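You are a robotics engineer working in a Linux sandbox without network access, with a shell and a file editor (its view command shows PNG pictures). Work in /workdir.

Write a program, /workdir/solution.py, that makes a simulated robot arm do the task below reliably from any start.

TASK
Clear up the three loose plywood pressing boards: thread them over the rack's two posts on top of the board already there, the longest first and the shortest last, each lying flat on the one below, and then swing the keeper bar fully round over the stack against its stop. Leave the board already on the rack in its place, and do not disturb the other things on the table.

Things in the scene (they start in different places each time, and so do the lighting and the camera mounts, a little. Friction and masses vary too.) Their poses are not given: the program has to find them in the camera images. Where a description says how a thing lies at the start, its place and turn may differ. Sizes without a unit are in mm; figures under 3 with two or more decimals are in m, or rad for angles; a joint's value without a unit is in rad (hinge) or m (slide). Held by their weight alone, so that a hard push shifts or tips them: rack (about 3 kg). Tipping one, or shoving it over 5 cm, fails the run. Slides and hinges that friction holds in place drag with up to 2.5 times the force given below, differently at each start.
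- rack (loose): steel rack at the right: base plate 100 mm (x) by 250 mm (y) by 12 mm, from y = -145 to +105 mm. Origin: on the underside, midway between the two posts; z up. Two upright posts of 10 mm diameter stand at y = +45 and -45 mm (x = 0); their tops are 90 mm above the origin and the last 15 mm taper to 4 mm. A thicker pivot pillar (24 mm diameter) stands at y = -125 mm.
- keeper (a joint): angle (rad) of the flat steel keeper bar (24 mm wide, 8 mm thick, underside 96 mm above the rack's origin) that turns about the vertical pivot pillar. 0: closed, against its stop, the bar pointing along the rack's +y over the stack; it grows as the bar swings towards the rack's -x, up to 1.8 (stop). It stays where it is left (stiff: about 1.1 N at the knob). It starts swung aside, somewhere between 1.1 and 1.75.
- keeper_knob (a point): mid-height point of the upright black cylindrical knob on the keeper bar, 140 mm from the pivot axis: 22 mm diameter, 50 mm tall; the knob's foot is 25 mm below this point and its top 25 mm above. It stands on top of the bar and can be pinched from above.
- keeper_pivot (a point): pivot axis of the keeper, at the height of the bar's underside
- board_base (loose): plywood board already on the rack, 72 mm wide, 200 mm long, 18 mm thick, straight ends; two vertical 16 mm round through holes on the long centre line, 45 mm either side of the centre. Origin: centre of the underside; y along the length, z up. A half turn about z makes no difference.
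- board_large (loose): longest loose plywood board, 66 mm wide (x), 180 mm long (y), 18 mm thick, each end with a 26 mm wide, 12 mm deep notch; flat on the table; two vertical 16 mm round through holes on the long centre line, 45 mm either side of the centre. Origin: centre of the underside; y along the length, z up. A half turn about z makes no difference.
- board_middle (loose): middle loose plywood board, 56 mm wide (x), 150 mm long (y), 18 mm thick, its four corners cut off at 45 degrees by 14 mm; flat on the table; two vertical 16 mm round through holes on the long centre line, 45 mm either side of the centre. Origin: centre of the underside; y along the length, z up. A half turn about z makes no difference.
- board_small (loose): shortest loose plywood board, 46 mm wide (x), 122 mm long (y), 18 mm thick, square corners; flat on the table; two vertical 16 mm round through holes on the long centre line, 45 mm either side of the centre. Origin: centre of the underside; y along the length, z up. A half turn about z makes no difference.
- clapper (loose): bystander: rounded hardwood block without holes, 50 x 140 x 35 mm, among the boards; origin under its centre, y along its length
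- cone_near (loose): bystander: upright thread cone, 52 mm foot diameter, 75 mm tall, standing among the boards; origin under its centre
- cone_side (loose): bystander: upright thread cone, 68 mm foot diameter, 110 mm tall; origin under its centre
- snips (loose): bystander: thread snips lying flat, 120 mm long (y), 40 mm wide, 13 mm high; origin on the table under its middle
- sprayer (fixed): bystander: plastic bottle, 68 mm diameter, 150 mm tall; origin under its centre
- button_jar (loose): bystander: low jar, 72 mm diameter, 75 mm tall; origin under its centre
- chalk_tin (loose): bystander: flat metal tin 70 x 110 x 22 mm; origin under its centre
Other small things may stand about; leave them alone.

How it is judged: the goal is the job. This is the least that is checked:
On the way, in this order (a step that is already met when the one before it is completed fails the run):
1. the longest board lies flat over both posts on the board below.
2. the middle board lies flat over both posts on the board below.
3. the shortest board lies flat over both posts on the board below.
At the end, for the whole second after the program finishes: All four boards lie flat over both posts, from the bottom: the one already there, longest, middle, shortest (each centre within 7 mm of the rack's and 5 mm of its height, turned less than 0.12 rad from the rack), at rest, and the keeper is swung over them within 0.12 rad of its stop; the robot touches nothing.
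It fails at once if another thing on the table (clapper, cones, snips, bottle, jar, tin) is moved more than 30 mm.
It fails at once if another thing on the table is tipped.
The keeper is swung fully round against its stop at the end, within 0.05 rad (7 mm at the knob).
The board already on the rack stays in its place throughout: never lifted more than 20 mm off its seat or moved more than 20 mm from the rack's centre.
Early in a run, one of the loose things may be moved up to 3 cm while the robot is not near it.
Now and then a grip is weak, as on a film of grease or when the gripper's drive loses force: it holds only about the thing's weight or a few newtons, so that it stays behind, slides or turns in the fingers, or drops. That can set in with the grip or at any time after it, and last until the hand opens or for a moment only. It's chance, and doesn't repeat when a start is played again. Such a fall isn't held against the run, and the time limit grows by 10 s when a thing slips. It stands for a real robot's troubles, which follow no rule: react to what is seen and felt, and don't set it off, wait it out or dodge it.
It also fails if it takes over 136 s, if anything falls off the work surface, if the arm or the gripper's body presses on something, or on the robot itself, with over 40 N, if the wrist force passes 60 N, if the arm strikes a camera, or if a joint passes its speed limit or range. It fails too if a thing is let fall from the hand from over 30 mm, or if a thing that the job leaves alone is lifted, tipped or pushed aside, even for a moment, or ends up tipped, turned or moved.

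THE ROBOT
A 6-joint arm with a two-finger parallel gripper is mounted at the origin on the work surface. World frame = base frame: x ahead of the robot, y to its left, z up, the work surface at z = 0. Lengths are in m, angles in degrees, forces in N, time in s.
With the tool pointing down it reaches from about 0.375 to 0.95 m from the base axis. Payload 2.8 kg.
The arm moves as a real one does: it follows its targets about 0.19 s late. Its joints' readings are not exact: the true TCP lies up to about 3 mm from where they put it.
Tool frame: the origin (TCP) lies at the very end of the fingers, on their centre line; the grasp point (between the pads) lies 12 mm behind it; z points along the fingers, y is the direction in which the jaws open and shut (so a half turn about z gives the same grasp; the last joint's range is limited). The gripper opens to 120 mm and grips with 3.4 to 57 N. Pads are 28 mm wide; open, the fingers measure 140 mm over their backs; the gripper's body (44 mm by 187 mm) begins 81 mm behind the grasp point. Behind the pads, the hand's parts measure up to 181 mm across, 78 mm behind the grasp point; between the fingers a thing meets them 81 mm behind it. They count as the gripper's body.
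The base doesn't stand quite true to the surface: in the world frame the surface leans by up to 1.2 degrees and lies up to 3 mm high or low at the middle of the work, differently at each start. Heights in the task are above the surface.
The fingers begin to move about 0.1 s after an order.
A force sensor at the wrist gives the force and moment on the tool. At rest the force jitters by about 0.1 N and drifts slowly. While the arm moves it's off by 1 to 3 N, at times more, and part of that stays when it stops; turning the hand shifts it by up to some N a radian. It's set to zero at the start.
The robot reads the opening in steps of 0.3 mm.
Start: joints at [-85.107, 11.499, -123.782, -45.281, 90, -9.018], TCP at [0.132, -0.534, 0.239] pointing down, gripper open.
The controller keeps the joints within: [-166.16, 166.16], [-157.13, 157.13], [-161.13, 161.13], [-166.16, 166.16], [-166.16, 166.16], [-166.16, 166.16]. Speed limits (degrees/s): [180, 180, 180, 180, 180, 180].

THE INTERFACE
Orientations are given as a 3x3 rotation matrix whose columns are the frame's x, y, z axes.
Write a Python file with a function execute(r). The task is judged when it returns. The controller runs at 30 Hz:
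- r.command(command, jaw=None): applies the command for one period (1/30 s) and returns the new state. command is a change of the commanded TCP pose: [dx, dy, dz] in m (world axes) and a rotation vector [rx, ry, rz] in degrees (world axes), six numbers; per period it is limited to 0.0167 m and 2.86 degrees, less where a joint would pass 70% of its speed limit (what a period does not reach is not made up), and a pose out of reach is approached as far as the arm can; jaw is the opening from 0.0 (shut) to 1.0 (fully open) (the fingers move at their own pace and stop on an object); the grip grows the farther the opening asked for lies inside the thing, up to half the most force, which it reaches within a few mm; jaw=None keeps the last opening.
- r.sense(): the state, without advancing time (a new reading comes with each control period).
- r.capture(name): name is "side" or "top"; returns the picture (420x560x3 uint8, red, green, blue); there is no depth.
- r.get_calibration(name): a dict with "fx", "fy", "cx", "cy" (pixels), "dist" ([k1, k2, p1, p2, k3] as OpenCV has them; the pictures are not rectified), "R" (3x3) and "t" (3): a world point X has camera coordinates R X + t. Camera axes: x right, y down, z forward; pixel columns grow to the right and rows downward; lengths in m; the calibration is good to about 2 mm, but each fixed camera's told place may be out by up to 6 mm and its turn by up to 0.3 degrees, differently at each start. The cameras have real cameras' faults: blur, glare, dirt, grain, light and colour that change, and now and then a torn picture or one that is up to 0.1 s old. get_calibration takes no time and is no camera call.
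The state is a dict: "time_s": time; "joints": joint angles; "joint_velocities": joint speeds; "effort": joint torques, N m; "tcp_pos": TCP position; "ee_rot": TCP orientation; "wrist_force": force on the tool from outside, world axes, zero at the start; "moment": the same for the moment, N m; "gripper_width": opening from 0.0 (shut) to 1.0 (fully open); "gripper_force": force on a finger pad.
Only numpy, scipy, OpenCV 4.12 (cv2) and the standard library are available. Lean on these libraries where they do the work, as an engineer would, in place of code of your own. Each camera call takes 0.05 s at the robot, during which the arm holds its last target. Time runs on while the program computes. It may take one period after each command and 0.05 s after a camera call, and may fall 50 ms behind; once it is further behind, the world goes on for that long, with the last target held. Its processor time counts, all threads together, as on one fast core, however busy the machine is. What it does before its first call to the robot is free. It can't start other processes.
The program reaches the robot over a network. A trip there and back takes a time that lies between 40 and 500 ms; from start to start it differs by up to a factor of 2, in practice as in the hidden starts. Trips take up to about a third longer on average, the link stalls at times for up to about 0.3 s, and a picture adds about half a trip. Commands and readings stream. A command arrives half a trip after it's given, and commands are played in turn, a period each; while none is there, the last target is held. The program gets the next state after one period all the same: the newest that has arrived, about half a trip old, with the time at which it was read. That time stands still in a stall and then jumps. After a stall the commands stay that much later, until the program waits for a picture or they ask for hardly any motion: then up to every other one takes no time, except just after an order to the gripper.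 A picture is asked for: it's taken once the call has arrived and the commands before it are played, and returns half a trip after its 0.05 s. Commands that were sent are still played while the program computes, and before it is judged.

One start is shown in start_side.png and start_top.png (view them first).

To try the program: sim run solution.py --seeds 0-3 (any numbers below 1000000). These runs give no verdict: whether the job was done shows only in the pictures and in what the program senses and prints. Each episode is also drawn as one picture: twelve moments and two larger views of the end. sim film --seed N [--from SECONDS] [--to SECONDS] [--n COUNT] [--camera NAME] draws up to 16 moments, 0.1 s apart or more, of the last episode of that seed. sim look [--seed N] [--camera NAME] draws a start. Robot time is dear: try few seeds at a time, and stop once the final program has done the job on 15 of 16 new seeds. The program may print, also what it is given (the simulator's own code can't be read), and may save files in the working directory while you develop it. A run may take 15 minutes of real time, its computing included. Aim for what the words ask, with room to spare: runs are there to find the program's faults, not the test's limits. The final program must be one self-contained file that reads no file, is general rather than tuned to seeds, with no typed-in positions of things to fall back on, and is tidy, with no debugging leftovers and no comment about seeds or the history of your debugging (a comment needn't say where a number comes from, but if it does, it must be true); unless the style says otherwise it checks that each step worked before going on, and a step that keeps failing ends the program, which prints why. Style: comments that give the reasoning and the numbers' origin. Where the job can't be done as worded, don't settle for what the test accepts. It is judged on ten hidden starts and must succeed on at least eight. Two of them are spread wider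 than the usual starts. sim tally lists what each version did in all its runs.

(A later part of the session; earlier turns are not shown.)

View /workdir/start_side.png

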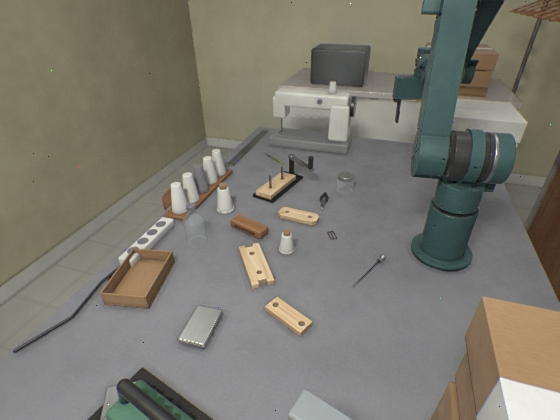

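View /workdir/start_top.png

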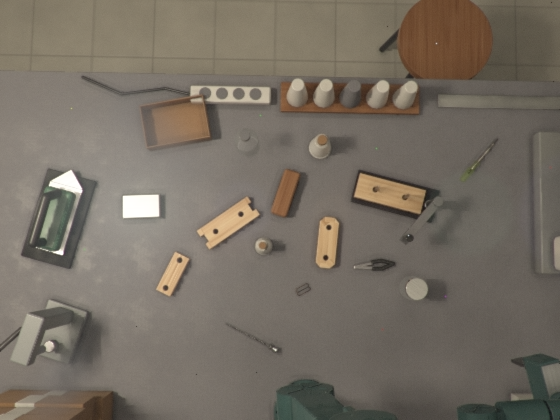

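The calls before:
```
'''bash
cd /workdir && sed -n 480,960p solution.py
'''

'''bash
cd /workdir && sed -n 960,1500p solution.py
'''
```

```text
    cap = top.camera.sample(top.orange, centres, 0.004 * circle(4)).mean(1)
    return cap - top.camera.sample(top.orange, centres, 0.019 * circle(12)).max(1)


def find_cones(top, plane):
    """The feet of the two cones, from their caps: {name: position}."""
    camera, between = top.camera, 0.09
    found = peaks(lambda at: cap_score(top, at),
                  table_points(plane @ shift(z=between), 0.004), 2, 0.04)
    caps = np.array([cap for _, cap in found])
    # The taller cone has the wider cap.
    rim, middle = (camera.sample(top.orange, caps, r * circle(12)).mean(1) for r in (0.012, 0.003))
    feet = {}
    for name, cap in zip(("cone_near", "cone_side"), caps[np.argsort(rim / middle)]):
        height, ray = ROUND[name][-1][1], cap - camera.centre
        feet[name] = cap + ray * (height - between) / ray[2] - (0, 0, height)
    return feet


def find_bottle(top, feet):
    """Those of the possible feet where the clear bottle may well stand."""
    camera, field = top.camera, edge_field(top)
    inside = np.vstack([0.012 * circle(6), 0.028 * circle(12), 0.045 * circle(12)]) + (0, 0, 0.06)

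    def score(at):
        low, middle, high = (ring_score(camera, field, at + (0, 0, z), radius * circle(32))
                             for radius, z in ROUND["bottle"])
        # The shoulder always shows, with 0.34 or more, and all over the bottle the
        # picture is much like the table.
        grey = camera.sample(top.grey, at, inside)
        contrast = grey.std(1) / (grey.mean(1) + 1)
        colour = np.abs(camera.sample(top.wood, at, inside)).mean(1)
        return (low / 2 + middle + high - 3 * np.maximum(0.33 - middle, 0)
                - 4 * np.maximum(contrast - 0.17, 0) - np.maximum(colour - 10, 0) / 10)

    # The bottle scores 0.95 or more, bare table and shadows seldom over 0.85.
    return [at for value, at in peaks(score, feet, 2, 0.05) if value > 0.85]


def find_wrist(top, hand):
    """The pixel of the round cap on top of the wrist, or None if it is unclear."""
    camera = top.camera
    cap = apply(hand, (0, 0, -CAP))
    ring = circle(48) @ hand[:3, :3].T
    # Leave out the side on which the arm joins it.
    ring = ring[ring[:, :2] @ cap[:2] > -0.8 * np.linalg.norm(cap[:2])]
    centres = cap + grid(span(0.018, 0.0005), span(0.018, 0.0005), (0,))
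    inner, outer = (camera.sample(top.rgb, centres, (CAP_R + d) * ring) for d in (-0.0015, 0.0015))
    scores = np.sqrt(np.abs(inner - outer).sum(2)).mean(1)
    best = centres[scores.argmax()]
    rival = scores[np.linalg.norm(centres - best, axis=1) > 0.008].max()
    note("wrist", (best - cap) * 1e3, scores.max(), rival)
    return camera.pixel(best) if scores.max() > 1.1 * rival else None


def knob_pose(rack, angle):
    """The frame under the knob at the height of the rack's origin, y along the bar."""
    return rack @ shift(y=PIVOT_Y) @ turn(z=angle) @ shift(y=KEEPER_ARM)


def find_keeper(views, rack, least):
    """The keeper's angle, no less than least, from its knob and its bar: (score, angle)."""
    top, side = views
    angles = np.arange(least, KEEPER_OPEN + 0.06, 0.005)
    poses = [knob_pose(rack, angle) for angle in angles]
    feet = np.array([pose[:3, 3] for pose in poses])
    # From the side the knob is a dark upright stripe, lighter to its left and right.
    across = np.cross(feet.mean(0) - side.camera.centre, (0, 0, 1))
    across /= np.linalg.norm(across)
    axis = grid((0,), (0,), np.linspace(KNOB_FOOT + 0.008, KNOB_TOP - 0.006, 7))
    left, near_left, near_right, right = (
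        side.camera.sample(side.grey, feet, axis + d * across).mean(1)
        for d in (-0.018, -0.005, 0.005, 0.018))
    stripe = (np.minimum(left, right) - np.maximum(near_left, near_right)) / (left + right + 20)
    # The pillar makes such a stripe too, so the top view has to bear it out:
    # the knob is a disc there, and the bar's two edges run up to it.
    field = edge_field(top)
    disc = ring_score(top.camera, field, feet + (0, 0, KNOB_TOP), KNOB_R * circle(16))
    sides = grid((-0.012, 0.012), np.linspace(-0.12, -0.025, 16), (KNOB_FOOT - 0.002,))
    bar = []
    for pose in poses:
        points = apply(pose, sides)
        along = np.subtract(*top.camera.pixel(points[:2]))
        twice = 2 * np.arctan2(along[1], along[0])
        seen = top.camera.sample(field, points, [(0, 0, 0)])[:, 0]
        bar.append(-seen.mean(0) @ (np.cos(twice), np.sin(twice)))
    scores = 2 * np.maximum(stripe, 0) + disc + bar
    k = scores.argmax(); j = np.where(np.abs(angles-angles[k])>.15, scores, -9).argmax(); note("knob", angles[k], 2*stripe[k], disc[k], bar[k], "=", scores[k], "rival", angles[j], scores[j])
    return scores.max(), angles[scores.argmax()]


# ---------------------------------------------------------------- calibration

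class Calibration:
    """Both cameras' errors and the table's plane, in the arm's own coordinates.

    All sightings so far are solved together: boards at rest, which tie the
    cameras to each other and to the plane, and the wrist, held boards and
    touches, which tie those to the arm.
    """

    # Standard deviations: about half the task's bounds on each camera's turn and
    # place, the table's height and its lean, with the arm's error in the lengths.
    PRIOR = np.array(2 * (3 * [0.0026] + 3 * [0.0035]) + [0.0025, 0.01, 0.01])

    def __init__(self, cameras):
        self.cameras = cameras
        self.values = np.zeros(len(self.PRIOR))
        self.middle = np.zeros(2)
        self.plane = np.eye(4)
        self.marks = []      # the height above the table of each centre at rest
        self.sightings = []  # (camera, pixel, error, the point given the marks' positions)
        self.touches = []

    def height(self, point):
        return (point - self.plane[:3, 3]) @ self.plane[:3, 2]

    @staticmethod
    def sighting(camera, pose, quality):
        """(camera, pixel of a fitted board's centre, error): a poor fit is a few mm off."""
        return camera, camera.pixel(centre_of(pose)), 0.0007 + 0.025 * max(0, 0.985 - quality)

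    def add_mark(self, centre, sightings):
        """A board's centre at rest. Returns its index."""
        index = len(self.marks)
        self.marks.append(self.height(centre))
        self.values = np.append(self.values, centre[:2])
        self.sightings += [(*seen, lambda marks: marks[index]) for seen in sightings]
        return index

    def add_held(self, index, hand_then, hand_now, sightings):
        """A mark that the jaws have centred between them and carried elsewhere."""
        back = np.linalg.inv(hand_then)

        def point(marks):
            return apply(hand_now, apply(back, marks[index]) * (1, 0, 1))

        # The arm's own error changes by most of a millimetre on the way.
        self.sightings += [(camera, pixel, np.hypot(error, 0.0008), point)
                           for camera, pixel, error in sightings]

    def add_point(self, camera, pixel, point):
        self.sightings.append((camera, pixel, 0.0015, lambda marks: point))

    def residuals(self, values):
        for i, camera in enumerate(self.cameras):
            camera.correct(values[6 * i:6 * i + 6])
        self.plane = (shift(*self.middle, values[12]) @ turn(*values[13:15])
                      @ shift(*-self.middle))
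        marks = np.column_stack([values[15:].reshape(-1, 2), np.zeros(len(self.marks))])
        marks[:, 2] = (self.marks - self.height(marks)) / self.plane[2, 2]
        errors = [self.height(touch) / 0.0007 for touch in self.touches]
        for camera, pixel, error, point in self.sightings:
            at = point(marks)
            pixel_size = np.linalg.norm(at - camera.centre) / camera.K[0, 0]
            errors.extend((camera.pixel(at) - pixel) * pixel_size / error)
        return np.concatenate([values[:15] / self.PRIOR, errors])

    def solve(self):
        """Fit everything, dropping sightings that disagree by over four deviations."""
        while True:
            self.values = least_squares(self.residuals, self.values, loss="soft_l1", f_scale=2.5,
                                        x_scale=0.003, ftol=1e-3, max_nfev=12).x
            misses = self.residuals(self.values)[15 + len(self.touches):].reshape(-1, 2)
            misses = np.linalg.norm(misses, axis=1)
            note("cal", self.values[:15] * 1e3, "res", misses.round(1))
            if misses.max() < 4:
                return
            del self.sightings[misses.argmax()]


class Scene:
    """Where things are. The board already on the rack stands for the rack."""

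    def __init__(self, cameras):
        self.top, self.side = self.cameras = cameras
        self.calibration = Calibration(cameras)
        self.pile = ["base"]
        self.boards = {}   # the base board and the boards that lie loose
        self.cones = {}
        self.keeper = None
        self.views = None  # the views in which the current board was last found
        self.origin = None  # where it lay then

    @property
    def plane(self):
        return self.calibration.plane

    @property
    def rack(self):
        return self.boards["base"] @ shift(z=-PLATE)

    @property
    def seat(self):
        """Where the next board belongs."""
        return self.boards["base"] @ shift(z=THICK * len(self.pile))

    def lying(self, point, yaw, height):
        """The pose parallel to the table at a height, seen at point from the top camera."""
        ray = point - self.top.centre
        rise = height + THICK / 2 - self.calibration.height(point)
        pose = self.plane @ turn(z=yaw)
        pose[:3, 3] = point + ray * rise / (ray @ pose[:3, 2]) - THICK / 2 * pose[:3, 2]
        return pose

    def recalibrate(self):
        """Solve the calibration; things stay where the top camera saw them."""
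        old = self.plane
        seen = {name: (self.top.pixel(centre_of(pose)), np.linalg.inv(old) @ pose)
                for name, pose in self.boards.items()}
        self.calibration.solve()
        for name, (pixel, local) in seen.items():
            pose = self.lying(self.top.centre + self.top.ray(*pixel), 0, centre_of(local)[2] - THICK / 2)
            centre = centre_of(pose)
            pose[:3, :3] = self.plane[:3, :3] @ local[:3, :3]
            pose[:3, 3] = centre - THICK / 2 * pose[:3, 2]
            self.boards[name] = pose

    def names(self, name):
        return self.pile if name == "base" else [name]

    def corners(self, name):
        return [board_corners(part, self.boards[name] @ shift(z=i * THICK))
                for i, part in enumerate(self.names(name))]

    def steel(self):
        """The posts, the pillar and the keeper as convex point sets."""
        parts = [apply(self.rack @ shift(y=y), box_points(0.006, 0.006, PLATE + THICK, POST_TOP))
                 for y in (HOLE_Y, -HOLE_Y)]
        if self.keeper is not None:
            knob = knob_pose(self.rack, self.keeper)
            parts += [apply(self.rack @ shift(y=PIVOT_Y), box_points(0.012, 0.012, PLATE, 0.108)),
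                      apply(knob, grid((-0.012, 0.012), (-KEEPER_ARM, 0.012), (0.096, KNOB_FOOT))),
                      apply(knob, box_points(KNOB_R, KNOB_R, KNOB_FOOT, KNOB_TOP))]
        return parts

    def ignored(self, view, name):
        """The pixels that say nothing about a board: other things are there."""
        parts = [part for other in self.boards if other != name for part in self.corners(other)]
        parts += [np.vstack([foot + (0, 0, z) + r * circle(8) for r, z in ROUND[cone]])
                  for cone, foot in self.cones.items()]
        if "base" in self.boards:
            parts += self.steel()
        return view.blind | view.camera.mask(parts, 2)

    def fit_flat(self, view, name, start):
        return fit([(view, self.ignored(view, name))], self.names(name), start,
                   IN_PLANE)

    def mark(self, views, name):
        """Enter a board that lies flat into the calibration."""
        sightings = []
        for view in views:
            pose, quality = self.fit_flat(view, name, self.boards[name])
            note("mark", name, quality, (pose - self.boards[name])[:2, 3] * 1e3)
            if quality > GOOD_FIT:
                sightings.append(Calibration.sighting(view.camera, pose, quality))
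        return self.calibration.add_mark(centre_of(self.boards[name]), sightings)

    def survey(self, views):
        """Find everything from scratch."""
        top = views[0]
        self.boards, self.keeper, self.views = {}, None, views
        self.cones = find_cones(top, self.plane)
        for name in SIZE:
            plane = self.plane @ shift(z=PLATE * (name == "base"))
            score, pose = search_table(top, self.ignored(top, name), name, plane)
            self.boards[name] = pose
            self.boards[name], quality = self.fit_flat(top, name, pose)
            note("survey", name, score, quality)
            if score < GOOD_MATCH or quality < GOOD_FIT:
                raise Unseen(f"the {name} board is not to be seen")
        self.calibration.middle = np.mean([pose[:2, 3] for pose in self.boards.values()], axis=0)
        for name in SIZE:
            self.mark(views, name)
        self.recalibrate()
        # The base board is the same both ways round; the keeper tells the rack's ends apart.
        ways = [self.boards["base"] @ turn(z=flip) for flip in (0, np.pi)]
        (score, self.keeper), self.boards["base"] = max(
            ((find_keeper(views, way @ shift(z=-PLATE), KEEPER_START), way) for way in ways),
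            key=lambda item: item[0])
        if score < GOOD_KNOB:
            raise Unseen("the keeper is not to be seen")

    def follow(self, view, name):
        """A flat board's pose in a view, allowing for a push of 3 cm: (pose, quality)."""
        pose, quality = self.fit_flat(view, name, self.boards[name])
        if quality < SURE_FIT or distance(pose, self.boards[name]) > 0.004:
            _, start = search_near(view, self.ignored(view, name), name, self.boards[name],
                                   0.04, 0.004, span(0.32, 0.08))
            return max((pose, quality), self.fit_flat(view, name, start), key=lambda item: item[1])
        return pose, quality

    def follow_rack(self, views):
        top, side = views
        old = self.boards["base"]
        pose, quality = self.follow(top, "base")
        note("rack", quality, (np.linalg.inv(old) @ pose)[:2, 3] * 1e3, (yaw_of(pose) - yaw_of(old)) * 57.3)
        if quality < GOOD_FIT:
            return
        posts = [(0, HOLE_Y, 0), (0, -HOLE_Y, 0)]
        if np.linalg.norm(apply(pose, posts) - apply(old, posts), axis=1).max() > 0.0035:
            # It has been moved, unless the other camera still shows it where it was.
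            check, quality = self.follow(side, "base")
            if quality < GOOD_FIT or distance(check, pose) < distance(check, old) + 0.001:
                self.boards["base"] = pose
        elif len(self.pile) == 1 and not (top.hidden & self.top.mask(self.corners("base"))).any():
            # Only a bare base board in full view improves on the pose: boards on
            # top of it blur its outline by their play on the posts.
            self.boards["base"] = pose

    def follow_cones(self, top):
        for name, foot in self.cones.items():
            up = (0, 0, ROUND[name][-1][1])
            near = foot + up + grid(span(0.04, 0.004), span(0.04, 0.004), (0,))
            (score, cap), = peaks(lambda at: cap_score(top, at), near, 1, 0)
            # Caps score over 20, anything else under 17.
            if score > 18:
                self.cones[name] = cap - up

    def backdrop(self, name):
        """Per camera, the wood other than a board that was seen before it was picked up."""
        return [dilate(view.wooden & ~view.camera.mask([board_corners(name, self.origin)], 3), 2)
                | view.camera.mask(self.corners("base"), 3) for view in self.views]

    def confirm(self, views, name):
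        """Bring up to date the pose of a board that lies flat on the table."""
        old = self.boards[name]
        pose, quality = self.follow(views[0], name)
        note("confirm", name, quality, distance(pose, old))
        if quality < GOOD_FIT:
            score, start = search_table(views[0], self.ignored(views[0], name), name, self.plane)
            pose, quality = self.fit_flat(views[0], name, start)
            if score < GOOD_MATCH or quality < GOOD_FIT:
                raise Unseen(f"the {name} board is not to be seen")
        self.boards[name] = pose
        if distance(pose, old) > 0.003:
            check, quality = self.follow(views[1], name)
            if quality > SURE_FIT and distance(check, pose) > 0.008:
                raise Unseen(f"the cameras disagree about the {name} board")

    def find_fallen(self, views, name):
        """Find a board that the hand has lost. Returns whether it lies flat on the table."""
        looks = [(view, self.ignored(view, name) | wood)
                 for view, wood in zip(views, self.backdrop(name))]
        score, start = search_table(*looks[0], name, self.plane)
        note("search", score, start[:3, 3])
        if score < GOOD_MATCH - 0.2:
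            raise Unseen(f"the {name} board is not to be seen")
        flat, quality = fit(looks[:1], [name], start, IN_PLANE)
        free, both = fit(looks, [name], flat, ANY_WAY, 12)
        note("fallen", quality, both, self.calibration.height(board_corners(name, free)[::2]) * 1e3)
        # It may lie on something: try it at other heights and slants.
        for height, pitch in itertools.product((0.015, 0.04, 0.07, 0.095), (-0.25, 0.25)):
            if both < 0.96:
                start = self.lying(centre_of(flat), yaw_of(flat), height) @ turn(x=pitch)
                free, both = max((free, both), fit(looks, [name], start, ANY_WAY, 12),
                                 key=lambda item: item[1])
        heights = self.calibration.height(board_corners(name, free)[::2])
        note("aslant", both, heights * 1e3)
        if both > GOOD_FIT + 0.1 and heights.max() > 0.011 and heights.min() > -0.008:
            if free[2, 2] < 0.7:
                raise Failure(f"the {name} board has fallen so that it stands too steeply to grip")
            self.boards[name] = shift(z=max(0, -heights.min())) @ free
            return False
        if quality < GOOD_FIT + 0.1:
            raise Unseen(f"the {name} board cannot be measured")
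        self.boards[name] = flat
        return True

    def strays(self, views, pile):
        """How many pixels of wood have appeared beside a pile on the rack, per view."""
        counts = []
        for view, before in zip(views, self.views):
            parts = [board_corners(name, self.boards["base"] @ shift(z=i * THICK), 0.003)
                     for i, name in enumerate(pile)]
            known = view.camera.mask(parts, 3) | dilate(before.wooden | before.blind, 2)
            around = view.camera.mask([apply(self.rack, box_points(0.14, 0.18, 0, 0.12))])
            counts.append(int(((view.wood > USUAL_WOOD / 2) & around & ~known & ~view.blind).sum()))
        return counts

    def is_seated(self, views, name):
        """Whether the pictures show a board on top of the pile, over both posts."""
        pile, side = self.pile + [name], views[1]
        strays = self.strays(views, pile)
        ignore = self.ignored(side, "base")
        misfits = []
        for names in (self.pile, pile):
            patch = Patch(side, ignore, pile, self.boards["base"])
            patch.names = names
            misfits.append(np.mean(patch.explain(self.boards["base"])[3] ** 2))
        note("seated", name, strays, np.array(misfits))
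        return max(strays) < 25 and misfits[1] < 1.5 * misfits[0]

    def obstacles(self, name):
        """Points on the things that the hand has to clear, other than one board."""
        points = [np.zeros((0, 3))]
        top, board = self.views[0], self.boards.get(name)
        round_things = [(ROUND[cone], foot) for cone, foot in self.cones.items()]
        if board is not None:
            # Only within the gripper body's sweep does the bottle matter.
            feet = table_points(self.plane, 0.004)
            feet = feet[np.linalg.norm(feet - board[:3, 3], axis=1) < 0.16]
            for foot in self.cones.values():
                feet = feet[np.linalg.norm(feet - foot, axis=1) > 0.055]
            round_things += [(ROUND["bottle"], foot) for foot in find_bottle(top, feet)]
            # Low things: whatever is wooden, or much darker or brighter than the table.
            own = self.top.mask(self.corners(name))
            low = ((top.wood > USUAL_WOOD / 2) & ~top.hidden & ~dilate(own, 2)
                   | standing_out(top) & ~dilate(own, 5))
            spots = feet[np.linalg.norm(feet - board[:3, 3], axis=1) < 0.11] + (0, 0, THICK)
            spots = spots[self.top.sample(low.astype(np.float32), spots, [(0, 0, 0)])[:, 0] > 0.5]
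            points += [spots, spots - (0, 0, THICK / 2)]
        for rings, foot in round_things:
            radii, heights = np.transpose(rings)
            points += [foot + (0, 0, z) + np.interp(z, heights, radii) * circle(20)
                       for z in np.linspace(heights[0], heights[-1], 14)]
        plate = apply(self.rack, grid((-0.05, 0.05), (-0.145, 0.105), (0, PLATE)))
        blend = grid(*[np.linspace(0, 1, n) for n in (5, 15, 5)])
        for box in self.steel() + [plate]:
            points.append(box[0] + blend @ (box[[4, 2, 1]] - box[0]))
        return np.vstack(points)


# ---------------------------------------------------------------- the arm

# The hand pointing down with its jaws across a board, in the board's frame.
DOWN = np.array([[0, 1, 0, 0], [1, 0, 0, 0], [0, 0, -1, 0], [0, 0, 0, 1]], float)


def wrist_angle(hand):
    """About the last joint's angle."""
    return wrap(arm_azimuth(hand[:3, 3]) - yaw_of(hand))


def arc(start, end, u, bulge):
    """The point at u (0..1) of a way round the base, bulging outward by some distance."""
    radius = (1 - u) * np.hypot(*start[:2]) + u * np.hypot(*end[:2]) + bulge * np.sin(np.pi * u)
    azimuth = (1 - u) * np.arctan2(start[1], start[0]) + u * np.arctan2(end[1], end[0])
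    return radius * np.array([np.cos(azimuth), np.sin(azimuth)])


def lead_in(hand):
    """The pose from which to come down to a pose that has to be exact.

    The joints have play that their readings do not show, over 2 mm at the hand.
    Coming from 5 mm to the left, leaning 0.01 rad, takes it up the same way
    every time, so that it drops out between measuring a board and placing it.
    """
    azimuth = arm_azimuth(hand[:3, 3])
    outward = np.array([np.cos(azimuth), np.sin(azimuth), 0])
    pose = turn(*-0.01 * outward) @ hand
    pose[:3, 3] = hand[:3, 3] + 0.005 * np.cross((0, 0, 1), outward)
    return pose


class Arm:
    """Motions, given as poses. It keeps count of the pose commanded so far."""

    def __init__(self, robot):
        self.robot = robot
        self.state = robot.sense()
        self.target = self.pose
        self.jaw = None
        self.holding = None  # the opening at which something is gripped

    @property
    def pose(self):
        pose = shift(*self.state["tcp_pos"])
        pose[:3, :3] = self.state["ee_rot"]
        return pose

    @property
    def opening(self):
        return self.state["gripper_width"] * JAW_MAX

    @property
    def force(self):
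        return np.array(self.state["wrist_force"])

    def set_jaw(self, opening):
```

```text
    def set_jaw(self, opening):
        self.jaw = float(np.clip(opening / JAW_MAX, 0, 1))

    def step(self, pose):
        spin = Rotation.from_matrix(pose[:3, :3] @ self.target[:3, :3].T).as_rotvec(degrees=True)
        self.state = self.robot.command([*(pose - self.target)[:3, 3], *spin], self.jaw)
        self.target = pose
        if self.holding and self.opening < self.holding - 0.001 and self.state["gripper_force"] < 0.5:
            self.holding = None
            raise Setback("the board slipped out of the fingers")

    def wait(self, seconds):
        for _ in range(round(seconds * RATE)):
            self.step(self.target)

    def wait_for(self, done, seconds):
        """Hold still until done() is true; returns False if it is not in time."""
        for _ in range(round(seconds * RATE)):
            self.step(self.target)
            if done():
                return True
        return False

    def settle(self, within=0.0004):
        """Wait until the readings show the arm at its target."""
        return self.wait_for(lambda: distance(self.pose, self.target) < within, 1.5)

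    def follow(self, path, seconds):
        """Play path(0..1) with a smooth start and stop; seconds is at full speed."""
        ramp = np.sin(np.linspace(0, np.pi, 14)[1:-1])
        progress = np.cumsum(np.convolve(np.ones(int(seconds * RATE) + 1), ramp))
        for u in progress / progress[-1]:
            self.step(path(u))

    def move(self, goal, speed=0.35, bulge=0.0):
        """Go to a pose: straight if it is near, else round the base, so as to stay in reach."""
        start = self.target
        ends = np.array([start[:3, 3], goal[:3, 3]])
        # Turn the way that keeps the last joint clear of its limits.
        wrist = wrist_angle(goal) - wrist_angle(start)
        yaw = arm_azimuth(ends[1]) - arm_azimuth(ends[0]) - wrist
        lean = Rotation.from_matrix((turn(z=-yaw) @ goal @ np.linalg.inv(start))[:3, :3]).as_rotvec()
        length = np.linalg.norm(ends[1] - ends[0])

        def path(u):
            pose = turn(z=u * yaw) @ turn(*u * lean) @ start
            pose[:3, 3] = (1 - u) * ends[0] + u * ends[1]
            if length > 0.1:
                pose[:2, 3] = arc(*ends, u, bulge)
            return pose

        # The controller cuts commands at 1.5 rad/s of the tool and 2.2 rad/s of a joint.
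        self.follow(path, max(np.hypot(length, np.pi * bulge) / speed,
                              (abs(yaw) + np.linalg.norm(lean)) / 1.35,
                              abs(wrist) / 1.8, np.linalg.norm(lean) / 0.6))

    def descend(self, goal, speed=0.16):
        """Go down among things. The path strays at speed, so the end is slow."""
        start = self.target
        spin = Rotation.from_matrix(goal[:3, :3] @ start[:3, :3].T).as_rotvec()

        def path(u):
            u = 1.7 * u - 0.7 * u * u
            pose = turn(*u * spin) @ start
            pose[:3, 3] = (1 - u) * start[:3, 3] + u * goal[:3, 3]
            return pose

        self.follow(path, distance(start, goal) / speed)

    def creep(self, direction, expected, limit, threshold, lead=0.002):
        """Advance until something pushes back. Returns the pose of contact, or None.

        The arm is stiff, about 10 N/mm, and a force is reported half a second or
        more after the command that caused it. So the target is never let run more
        than lead ahead of the last reading, which bounds the force at any delay.
        Short of the distance at which contact is expected, the lead is 4 mm.
        """
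        start, forces = self.target, [self.force]
        for _ in range(3):
            self.step(start)
            forces.append(self.force)
        rest, sent = np.median(forces, axis=0), 0.0
        for _ in range(round((2 + limit / lead) * RATE)):
            done = (self.pose - start)[:3, 3] @ direction
            forces.append(self.force)
            if (rest - np.median(forces[-3:], axis=0)) @ direction > threshold:
                contact = self.pose
                self.step(shift(*direction * done) @ start)
                return contact
            if done > limit:
                return None
            allowed = max(done + lead, min(done + 0.004, expected))
            sent = max(sent, min(sent + 0.012 / RATE, allowed))
            self.step(shift(*direction * sent) @ start)
        raise Setback("the arm does not advance")

    def look(self, cameras):
        """Come to rest and take pictures."""
        # The pictures are taken once the commands are played, 0.19 s ahead of the arm.
        self.wait(0.4)
        pictures = [self.robot.capture(name) for name in ("top", "side")]
        self.state = self.robot.sense()
        seen = self.pose
        if distance(self.target, self.pose) > 0.00025:
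            # At rest the arm is on its target, so this mends the count of commands.
            self.wait(0.4)
            note("resync", (self.target - self.pose)[:3, 3] * 1e3)
            self.target = self.pose
        return [View(camera, picture, seen, self.opening)
                for camera, picture in zip(cameras, pictures)]


# ---------------------------------------------------------------- the job

# Carrying height: 25 mm over the tallest things, the knob and the bottle.
CARRY = 0.18
# Fingertips stay this far above a board's underside, clear of the wider board below.
TIP = 0.004


def clearance(points, half, centre):
    """The least signed distance of points from a box."""
    d = np.abs(points - centre) - half
    return (np.linalg.norm(np.maximum(d, 0), axis=1) + np.minimum(d.max(1), 0)).min(initial=1.0)


def hand_clearance(hand, opening, points):
    """The room around the gripper's body and around its fingers."""
    local = apply(np.linalg.inv(hand), points)
    local[:, 1] = np.abs(local[:, 1])
    return (clearance(local, (*BODY_HALF, 0.1), (0, 0, -BODY_START - 0.1)),
            clearance(local, (PAD_HALF, FINGER / 2, BODY_START / 2),
                      (0, (opening + FINGER) / 2, -BODY_START / 2)))


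class Job:
    def __init__(self, robot):
        self.arm = Arm(robot)
        self.home = self.arm.pose
        self.over_posts = False  # whether the current board was last held above the posts
        self.poor_spots = []  # where glare or dirt spoiled the view of a held board
        self.scene = Scene([Camera(robot.get_calibration(name)) for name in ("top", "side")])

    def say(self, text):
        print(f"{self.arm.state['time_s']:6.1f} s  {text}")

    def look(self):
        return self.arm.look(self.scene.cameras)

    def raised(self, hand, height=CARRY):
        """A pose moved straight up or down to a height above the table."""
        return shift(z=height - self.scene.calibration.height(hand[:3, 3])) @ hand

    def rise(self):
        """Go straight up, slowly while the fingers are still among things."""
        arm, height = self.arm, self.scene.calibration.height(self.arm.target[:3, 3])
        if height < CARRY - 0.01:
            start = arm.target
            arm.follow(lambda u: shift(z=(CARRY - height) * (0.3 * u + 0.7 * u * u)) @ start,
                       (CARRY - height) / 0.25)

    def arrive(self, hand, bulge=0.0):
        """Go to a pose at which the hand is to be measured."""
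        self.arm.move(shift(z=0.012) @ lead_in(hand), bulge=bulge)
        self.arm.move(hand, 0.1)

    def detour(self, goal):
        """How far to bulge a carry, so that a board that drops would miss the cones."""
        start, cones = self.arm.target[:3, 3], np.array(list(self.scene.cones.values()))[:, :2]

        def cost(bulge):
            way = np.array([arc(start, goal[:3, 3], u, bulge) for u in np.linspace(0.1, 0.9, 9)])
            radius = np.linalg.norm(way, axis=1)
            over = np.clip((0.13 - np.linalg.norm(way[:, None] - cones, axis=2)) / 0.06, 0, 1)
            return (over.sum() / 9 + abs(bulge)
                    + 10 * (bulge != 0 and not REACH[0] + 0.02 < radius.min() <= radius.max() < 0.8))
        return min(span(0.15, 0.05), key=cost)

    def viewpoint(self, goal, wanted, need, pull, extra=lambda hand, hidden: 0.0):
        """A pose like goal, on the way to it, from which the wanted parts stay in sight.

        need weighs their sight, and pull the distance from goal, against the way there.
        """
        scene, here = self.scene, self.arm.target
        targets = [camera.mask(wanted).nonzero() for camera in scene.cameras]
        options = []
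        for radius, azimuth in grid(np.arange(REACH[0] + 0.04, 0.8, 0.04), span(1.1, 0.08)):
            hand = goal.copy()
            hand[:2, 3] = radius * np.cos(azimuth), radius * np.sin(azimuth)
            hand = self.raised(hand)
            if abs(wrist_angle(hand)) < 2.7:
                options.append((distance(here, hand) + pull * distance(hand, goal), hand))
        best = (np.inf, goal)
        for way, hand in sorted(options, key=lambda item: item[0]):
            if way > best[0]:
                break
            parts = robot_parts(hand, self.arm.opening)
            hidden = [camera.mask(parts) for camera in scene.cameras]
            cost = way + extra(hand, hidden) + need * sum(
                weight * mask[target].mean() for weight, mask, target in zip((1, 0.4), hidden, targets))
            best = min(best, (cost, hand), key=lambda item: item[0])
        return best[1]

    def nearer_flip(self, hand):
        """Of a grasp and its half turn, the one to which the wrist has less far to go."""
        def cost(pose):
            angle = wrist_angle(pose)
            return (abs(angle - wrist_angle(self.arm.target)) + 10 * (abs(angle) > 2.6)
                    + abs(angle - wrist_angle(self.scene.rack @ DOWN @ turn(z=np.pi))))
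        return min(hand, hand @ turn(z=np.pi), key=cost)

    def look_around(self, name):
        """Stand aside from the rack and the next board (None: the keeper) and look."""
        scene = self.scene
        wanted = [apply(scene.rack, box_points(0.05, 0.11, 0.02, POST_TOP))]
        if name in scene.boards:
            goal = self.nearer_flip(scene.boards[name] @ DOWN)
            wanted.append(board_corners(name, scene.boards[name], 0.04))
            wanted += [foot + (0, 0, 0.08) + 0.05 * circle(8) for foot in scene.cones.values()
                       if np.linalg.norm(foot - goal[:3, 3]) < 0.17]
        elif name is None:
            goal = self.nearer_flip(knob_pose(scene.rack, scene.keeper) @ DOWN)
            wanted = scene.steel() + scene.corners("base")
        else:
            goal = self.arm.pose
            wanted.append(apply(shift(*goal[:2, 3]), box_points(0.16, 0.2, 0, THICK)))
        self.rise()
        self.arm.move(self.viewpoint(self.raised(goal), wanted, 5 if name else 10, 1.5))
        return self.look()

    def plan_grasp(self, name):
        """The hand's pose on a board, its opening, and whether the fingers' room is tight.

        The middle of the board from straight above is best. Next to a tall thing
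        the wide gripper body needs a grasp further along, or one that leans away.
        """
        board, points = self.scene.boards[name], self.scene.obstacles(name)
        near = points[np.linalg.norm(points[:, :2] - board[:2, 3], axis=1) < 0.2]
        options = []
        for lean, along in sorted(itertools.product(span(0.48, 0.16), span(SIZE[name][1] / 2 - 0.03, 0.0075)),
                                  key=lambda pair: abs(pair[0]) + 15 * abs(pair[1])):
            effort = abs(lean) + 15 * abs(along)
            if options and effort > min(option[0] for option in options):
                break
            hand = (board @ shift(0, along, TIP + PAD_HALF * abs(np.sin(lean)))
                    @ turn(x=lean) @ DOWN)
            if lean and not REACH[0] + 0.02 < np.hypot(*apply(hand, (0, 0, -WRIST_AXIS))[:2]) < 0.85:
                continue
            for gap in (0.012, 0.009, 0.006, 0.004):
                opening = SIZE[name][0] + 2 * gap
                body, fingers = hand_clearance(hand, opening, near)
                cost = (effort - gap + 4 * max(0, 1 - body / 0.018) ** 2
                        + 2 * max(0, 1 - min(gap, fingers) / 0.009) ** 2)
                options.append((cost, body, fingers, hand, opening, lean, along))
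        _, body, fingers, hand, opening, lean, along = min(options, key=lambda option: option[0])
        note("grasp", name, "body", body, "fingers", fingers, "open", opening, "lean", lean, "along", along)
        if body < 0.002:
            raise Setback(f"there is no room for the hand at the {name} board")
        return np.linalg.inv(board) @ self.nearer_flip(hand), opening, fingers < 0.003

    def first_approach(self, name, grasp):
        """From above the first board: calibrate on the wrist, and see that nothing has moved."""
        scene, arm = self.scene, self.arm
        top, side = self.look()
        pixel = find_wrist(top, arm.pose)
        if pixel is not None:
            scene.calibration.add_point(scene.top, pixel, apply(arm.pose, (0, 0, -CAP)))
            scene.recalibrate()
        pose, quality = scene.follow(side, name)
        note("hover", quality, (pose - scene.boards[name])[:3, 3] * 1e3)
        if quality > GOOD_FIT and distance(pose, scene.boards[name]) > 0.005:
            scene.boards[name] = pose
            raise Setback(f"the {name} board has been moved")
        arm.move(lead_in(self.raised(scene.boards[name] @ grasp, CARRY - 0.01)))

    def feel_table(self, name, grasp, margin):
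        """Touch the table astride a board: the cameras leave its height some mm in doubt."""
        scene, arm = self.scene, self.arm
        arm.descend(shift(z=margin) @ scene.boards[name] @ grasp)
        arm.settle(0.001)
        contact = arm.creep(-scene.plane[:3, 2], margin + TIP - 0.001, margin + 0.014, 2.0)
        if contact is None:
            raise Setback("the table was not felt")
        tips = apply(contact, box_points(PAD_HALF, arm.opening / 2, 0, 0))
        touch = min(tips, key=scene.calibration.height)
        note("touch", scene.calibration.height(touch) * 1e3)
        if scene.calibration.height(touch) > 0.009:
            raise Setback(f"the fingers landed on something beside the {name} board")
        scene.calibration.touches.append(touch)
        scene.recalibrate()
        # The touch is surer than the plane that is fitted through it.
        scene.boards[name] = shift(z=scene.calibration.height(touch)) @ scene.boards[name]

    def pick(self, name, flat):
        """Grip a board and lift it. Returns its mark and the hand's pose at the grip."""
        scene, arm = self.scene, self.arm
        mark = scene.mark(scene.views, name) if flat else None
        grasp, opening, tight = self.plan_grasp(name)
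        arm.set_jaw(opening)
        above = self.raised(scene.boards[name] @ grasp)
        first = not scene.calibration.touches
        if first:
            self.arrive(above)
            self.first_approach(name, grasp)
        else:
            arm.move(lead_in(above))
        if flat:
            # Where room is tight, feel the way down from the clapper's 35 mm.
            self.feel_table(name, grasp, 0.033 if tight else 0.006 if first else 0.004)
            arm.move(scene.boards[name] @ grasp)
        else:
            # What it lies on may be in the fingers' way: go only as deep as they can.
            arm.descend(shift(z=0.022) @ scene.boards[name] @ grasp)
            arm.settle(0.001)
            blocked = arm.creep(-scene.plane[:3, 2], 0.022, 0.019, 2.0) is not None
            arm.move(shift(z=0.002) @ arm.target if blocked else scene.boards[name] @ grasp)
        width = SIZE[name][0]
        # Closing gradually slides the board to the middle instead of knocking it.
        for jaw in np.arange(opening, width - 0.006, -0.002):
            arm.set_jaw(jaw)
            arm.step(arm.target)
        gripped = arm.wait_for(
            lambda: arm.state["gripper_force"] > 2 and arm.opening < width + 0.002, 1.5)
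        note("grip", arm.opening * 1e3, arm.state["gripper_force"], arm.force)
        if not gripped or arm.opening < width - 0.002:
            raise Setback(f"the {name} board is not gripped")
        arm.holding, hand = width, arm.pose
        scene.origin = scene.boards.pop(name)
        self.rise()
        return mark, hand

    def plan_release(self, name, grip):
        """The half turn of the seat that leaves the hand most room."""
        points = self.scene.obstacles(None)

        def cost(flip):
            hand = self.scene.seat @ flip @ np.linalg.inv(grip)
            body, _ = hand_clearance(hand, SIZE[name][0], points)
            angle = wrist_angle(hand)
            return (abs(angle - wrist_angle(self.arm.target)) + 100 * (abs(angle) > 2.75)
                    + 500 * max(0, 0.02 - body))
        return min(np.eye(4), turn(z=np.pi), key=cost)

    def show_board(self, name, grip, flip, behind):
        """Carry a board to where the cameras see it best, close to the rack."""
        scene, top = self.scene, self.scene.views[0]
        edge, value = template(name, 0.006)
        edge = edge[np.abs(value - 0.5) < 0.49]
        # Should it drop while it is looked at, it had better land on bare table.
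        own = scene.top.mask([board_corners(name, scene.origin)], 4)
        busy = (behind[0] | scene.top.mask(scene.steel()) | standing_out(top) & ~own).astype(np.float32)

        def drawbacks(hand, hidden):
            points = apply(hand @ grip, edge)
            under = points * (1, 1, 0)
            cost = scene.top.sample(busy, under, [(0, 0, 0)]).mean()
            cost += sum(1 for poor in self.poor_spots if distance(hand, poor) < 0.08)
            cost += sum(0.5 for foot in scene.cones.values()
                        if np.linalg.norm(under - foot, axis=1).min() < 0.05)
            for weight, camera, wood, robot in zip((1.5, 0.7), scene.cameras, behind, hidden):
                u, v = np.clip(camera.pixel(points), 0, np.subtract(camera.shape[::-1], 1)).astype(int).T
                cost += weight * (wood[v, u] | robot[v, u]).mean()
            return cost

        goal = self.raised(scene.seat @ flip @ np.linalg.inv(grip))
        wanted = [apply(scene.rack, box_points(0.02, 0.1, 0.03, 0.03))]
        # Only early on may the rack have been moved since it was last seen.
        spot = self.viewpoint(goal, wanted, 1.5 if name == ORDER[0] else 0, 4, drawbacks)
        note("spot", (spot - goal)[:2, 3])
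        self.arrive(spot, self.detour(spot))

    def inspect(self, name, mark, hand_then):
        """Measure how a board sits in the hand: (its pose in the hand, the seat's half turn)."""
        scene, arm = self.scene, self.arm
        grip = np.linalg.inv(hand_then) @ scene.origin
        grip[1, 3] = 0
        flip, behind = self.plan_release(name, grip), scene.backdrop(name)
        self.show_board(name, grip, flip, behind)
        # The pads fix the board across them; it can slide and turn in their plane.
        loose, level = (0.003, 0.01, 0.004, 0.05, 0.004, 0.008), (0.003, 0.01, 0, 0, 0, 0.008)
        # Anything but the expected is only believed at a second look.
        for last in (False, True):
            views = self.look()
            arm.wait(1 / RATE)
            hand = arm.pose
            looks = [(view, view.blind | wood) for view, wood in zip(views, behind)]
            free, both = fit(looks, [name], hand @ grip, loose, 12)
            slip = np.linalg.inv(hand @ grip) @ free
            # The side view shows whether it has sunk or turned, but it is the coarser
            # one. The rack was measured in the top view, so the board is too.
            sunk = both > SURE_FIT and (slip[2, 3] < -0.004 or abs(slip[2, 1]) > 0.06)
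            start = free if sunk else hand @ grip @ shift(y=slip[1, 3] * (both > GOOD_FIT))
            pose, quality = fit(looks[:1], [name], start, level)
            note("held", name, both, slip[:3, 3] * 1e3, slip[2, 1] * 57.3, sunk, quality, arm.state["gripper_force"])
            slip = np.linalg.inv(hand @ grip) @ pose
            note("top", slip[:3, 3] * 1e3, slip[1, 0] * 57.3)
            firm = quality > GOOD_FIT and not sunk and np.abs(slip[:2, 3]).max() < 0.005
            if firm or last:
                break
            if quality < GOOD_FIT:
                self.poor_spots.append(hand)
                self.show_board(name, grip, flip, behind)
        tips = apply(np.linalg.inv(pose) @ hand, box_points(PAD_HALF, 0, 0, 0))[:, 2].min()
        if quality < GOOD_FIT or not -0.001 < tips < 0.013 or abs(slip[2, 1]) > 0.15:
            self.put_back(name, hand_then)
            raise Setback(f"the {name} board has slipped in the fingers")
        if firm and mark is not None:
            singles = [fit([look], [name], pose, (0.005, 0.005, 0, 0, 0, 0)) for look in looks]
            scene.calibration.add_held(mark, hand_then, hand, [
                Calibration.sighting(camera, *single)
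                for camera, single in zip(scene.cameras, singles) if single[1] > GOOD_FIT])
            scene.recalibrate()
            pose, _ = fit(looks[:1], [name], pose, level)
        scene.follow_rack(views)
        return np.linalg.inv(hand) @ pose, flip

    def let_go(self, name):
        arm, width = self.arm, SIZE[name][0]
        arm.holding = None
        arm.set_jaw(width + 0.014)
        if not arm.wait_for(lambda: arm.opening > width + 0.008, 1.5):
            raise Failure("the gripper does not open")

    def put_back(self, name, hand_then):
        """Lay a badly held board down where it came from, to be gripped anew."""
        arm = self.arm
        self.rise()
        self.over_posts = False
        arm.move(lead_in(self.raised(hand_then)))
        # Slowly, for an end that hangs down meets the table first and turns back.
        arm.descend(shift(z=0.014) @ hand_then, 0.1)
        arm.settle(0.001)
        arm.creep(-self.scene.plane[:3, 2], 0.012, 0.015, 4.0)
        self.let_go(name)

    def thread(self, name, hand_then, grip, flip):
        """Lower a held board over the posts until it is felt to lie on the pile."""
        scene, arm = self.scene, self.arm
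        down = -scene.rack[:3, 2]

        def hand_at(height):
            return scene.rack @ shift(z=height) @ flip @ np.linalg.inv(grip)

        arm.move(lead_in(hand_at(CARRY - 0.005)))
        self.over_posts = True
        arm.descend(hand_at(POST_TOP + 0.004))
        arm.settle(0.0015)
        note("tips", arm.force, arm.state["gripper_force"])
        if arm.creep(down, 0.01, 0.006, 3.0) is not None:
            self.put_back(name, hand_then)
            raise Setback(f"the {name} board met the posts")
        # A board that has slid down in the pads since it was measured lands early.
        arm.move(hand_at(PLATE + THICK * len(scene.pile) + 0.009), 0.06)
        arm.settle(0.001)
        note("low", arm.force, arm.state["gripper_force"])
        contact = arm.creep(down, 0.008, 0.017, 2.0)
        if contact is not None: note("seat", apply(np.linalg.inv(scene.seat) @ contact @ grip, (0, 0, 0)) * 1e3)
        self.let_go(name)
        return contact is not None

    def look_from_afar(self):
        """Look from the start pose, where the arm hides nothing."""
        self.rise()
        self.arm.move(self.home)
        return self.look()

    def stack(self, name, views, following):
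        """Get one board onto the pile. Returns the views that show it there."""
        scene, arm = self.scene, self.arm
        flat = True
        for _ in range(TRIES):
            felt = unseen = self.over_posts = False
            try:
                scene.follow_cones(views[0])
                scene.follow_rack(views)
                if name in scene.boards and flat:
                    scene.confirm(views, name)
                else:
                    scene.boards.pop(name, None)
                    flat = scene.find_fallen(views, name)
                scene.views, scene.origin = views, scene.boards[name]
                mark, hand = self.pick(name, flat)
                self.say(f"holding the {name} board")
                felt = self.thread(name, hand, *self.inspect(name, mark, hand))
            except Setback as setback:
                self.say(f"setback: {setback}")
                unseen, arm.holding = isinstance(setback, Unseen), None
                arm.set_jaw(max(arm.opening, SIZE[name][0] + 0.01))
                arm.wait(0.3)
            views = self.look_from_afar() if unseen else self.look_around(following if felt else name)
            # A board that drops when it is over the posts may well have landed right.
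            if self.over_posts and scene.is_seated(views, name):
                scene.pile.append(name)
                self.say(f"the {name} board is on the pile")
                return views if felt else self.look_around(following)
        raise Failure(f"the {name} board could not be stacked in {TRIES} tries")

    def swing_keeper(self):
        """Push the knob round to the stop. Returns whether the stop was felt.

        The fingers cage the knob rather than clamp it: it can then slide along
        the pads, and an error in the arc puts no force on the loose rack.
        """
        scene, arm = self.scene, self.arm
        play, height = 0.002, KNOB_FOOT + 0.02
        flip = min(np.eye(4), turn(z=np.pi), key=lambda half: max(
            abs(wrist_angle(knob_pose(scene.rack, a) @ DOWN @ half)) for a in (0, 0.6, scene.keeper)))

        def hand_at(angle):
            return knob_pose(scene.rack, angle) @ shift(z=height) @ DOWN @ flip

        arm.set_jaw(0.06)
        arm.move(lead_in(self.raised(hand_at(scene.keeper))))
        arm.descend(hand_at(scene.keeper))
        for jaw in np.arange(0.06, 2 * (KNOB_R + play) - 1e-4, -0.002):
            arm.set_jaw(jaw)
            arm.step(arm.target)
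        # The knob trails the hand by the play, and is brought to 4 mm short of the stop.
        start, end = scene.keeper, (0.004 - play) / KEEPER_ARM
        arm.follow(lambda u: hand_at(start + u * (end - start)), abs(start - end) / 0.7)
        arm.settle()
        note("keeper", arm.force)
        # The drag is at most 2.75 N; some 13 N at the knob would start to tilt the rack.
        contact = arm.creep(scene.rack[:3, 0], 0.002, 0.011, 3.0, 0.0015)
        if contact is not None: note("stop", apply(np.linalg.inv(hand_at(-play / KEEPER_ARM)), contact[:3, 3]) * 1e3)
        scene.keeper = 0.0
        arm.set_jaw(0.05)
        arm.wait_for(lambda: arm.opening > 0.04, 1.5)
        return contact is not None

    def close_keeper(self, views):
        scene = self.scene
        scene.follow_rack(views)
        score, angle = find_keeper(views, scene.rack, KEEPER_START)
        if score > GOOD_KNOB:
            scene.keeper = angle
        for _ in range(TRIES):
            felt = self.swing_keeper()
            for look in (lambda: self.look_around(None), self.look_from_afar):
                views = look()
                scene.follow_rack(views)
```

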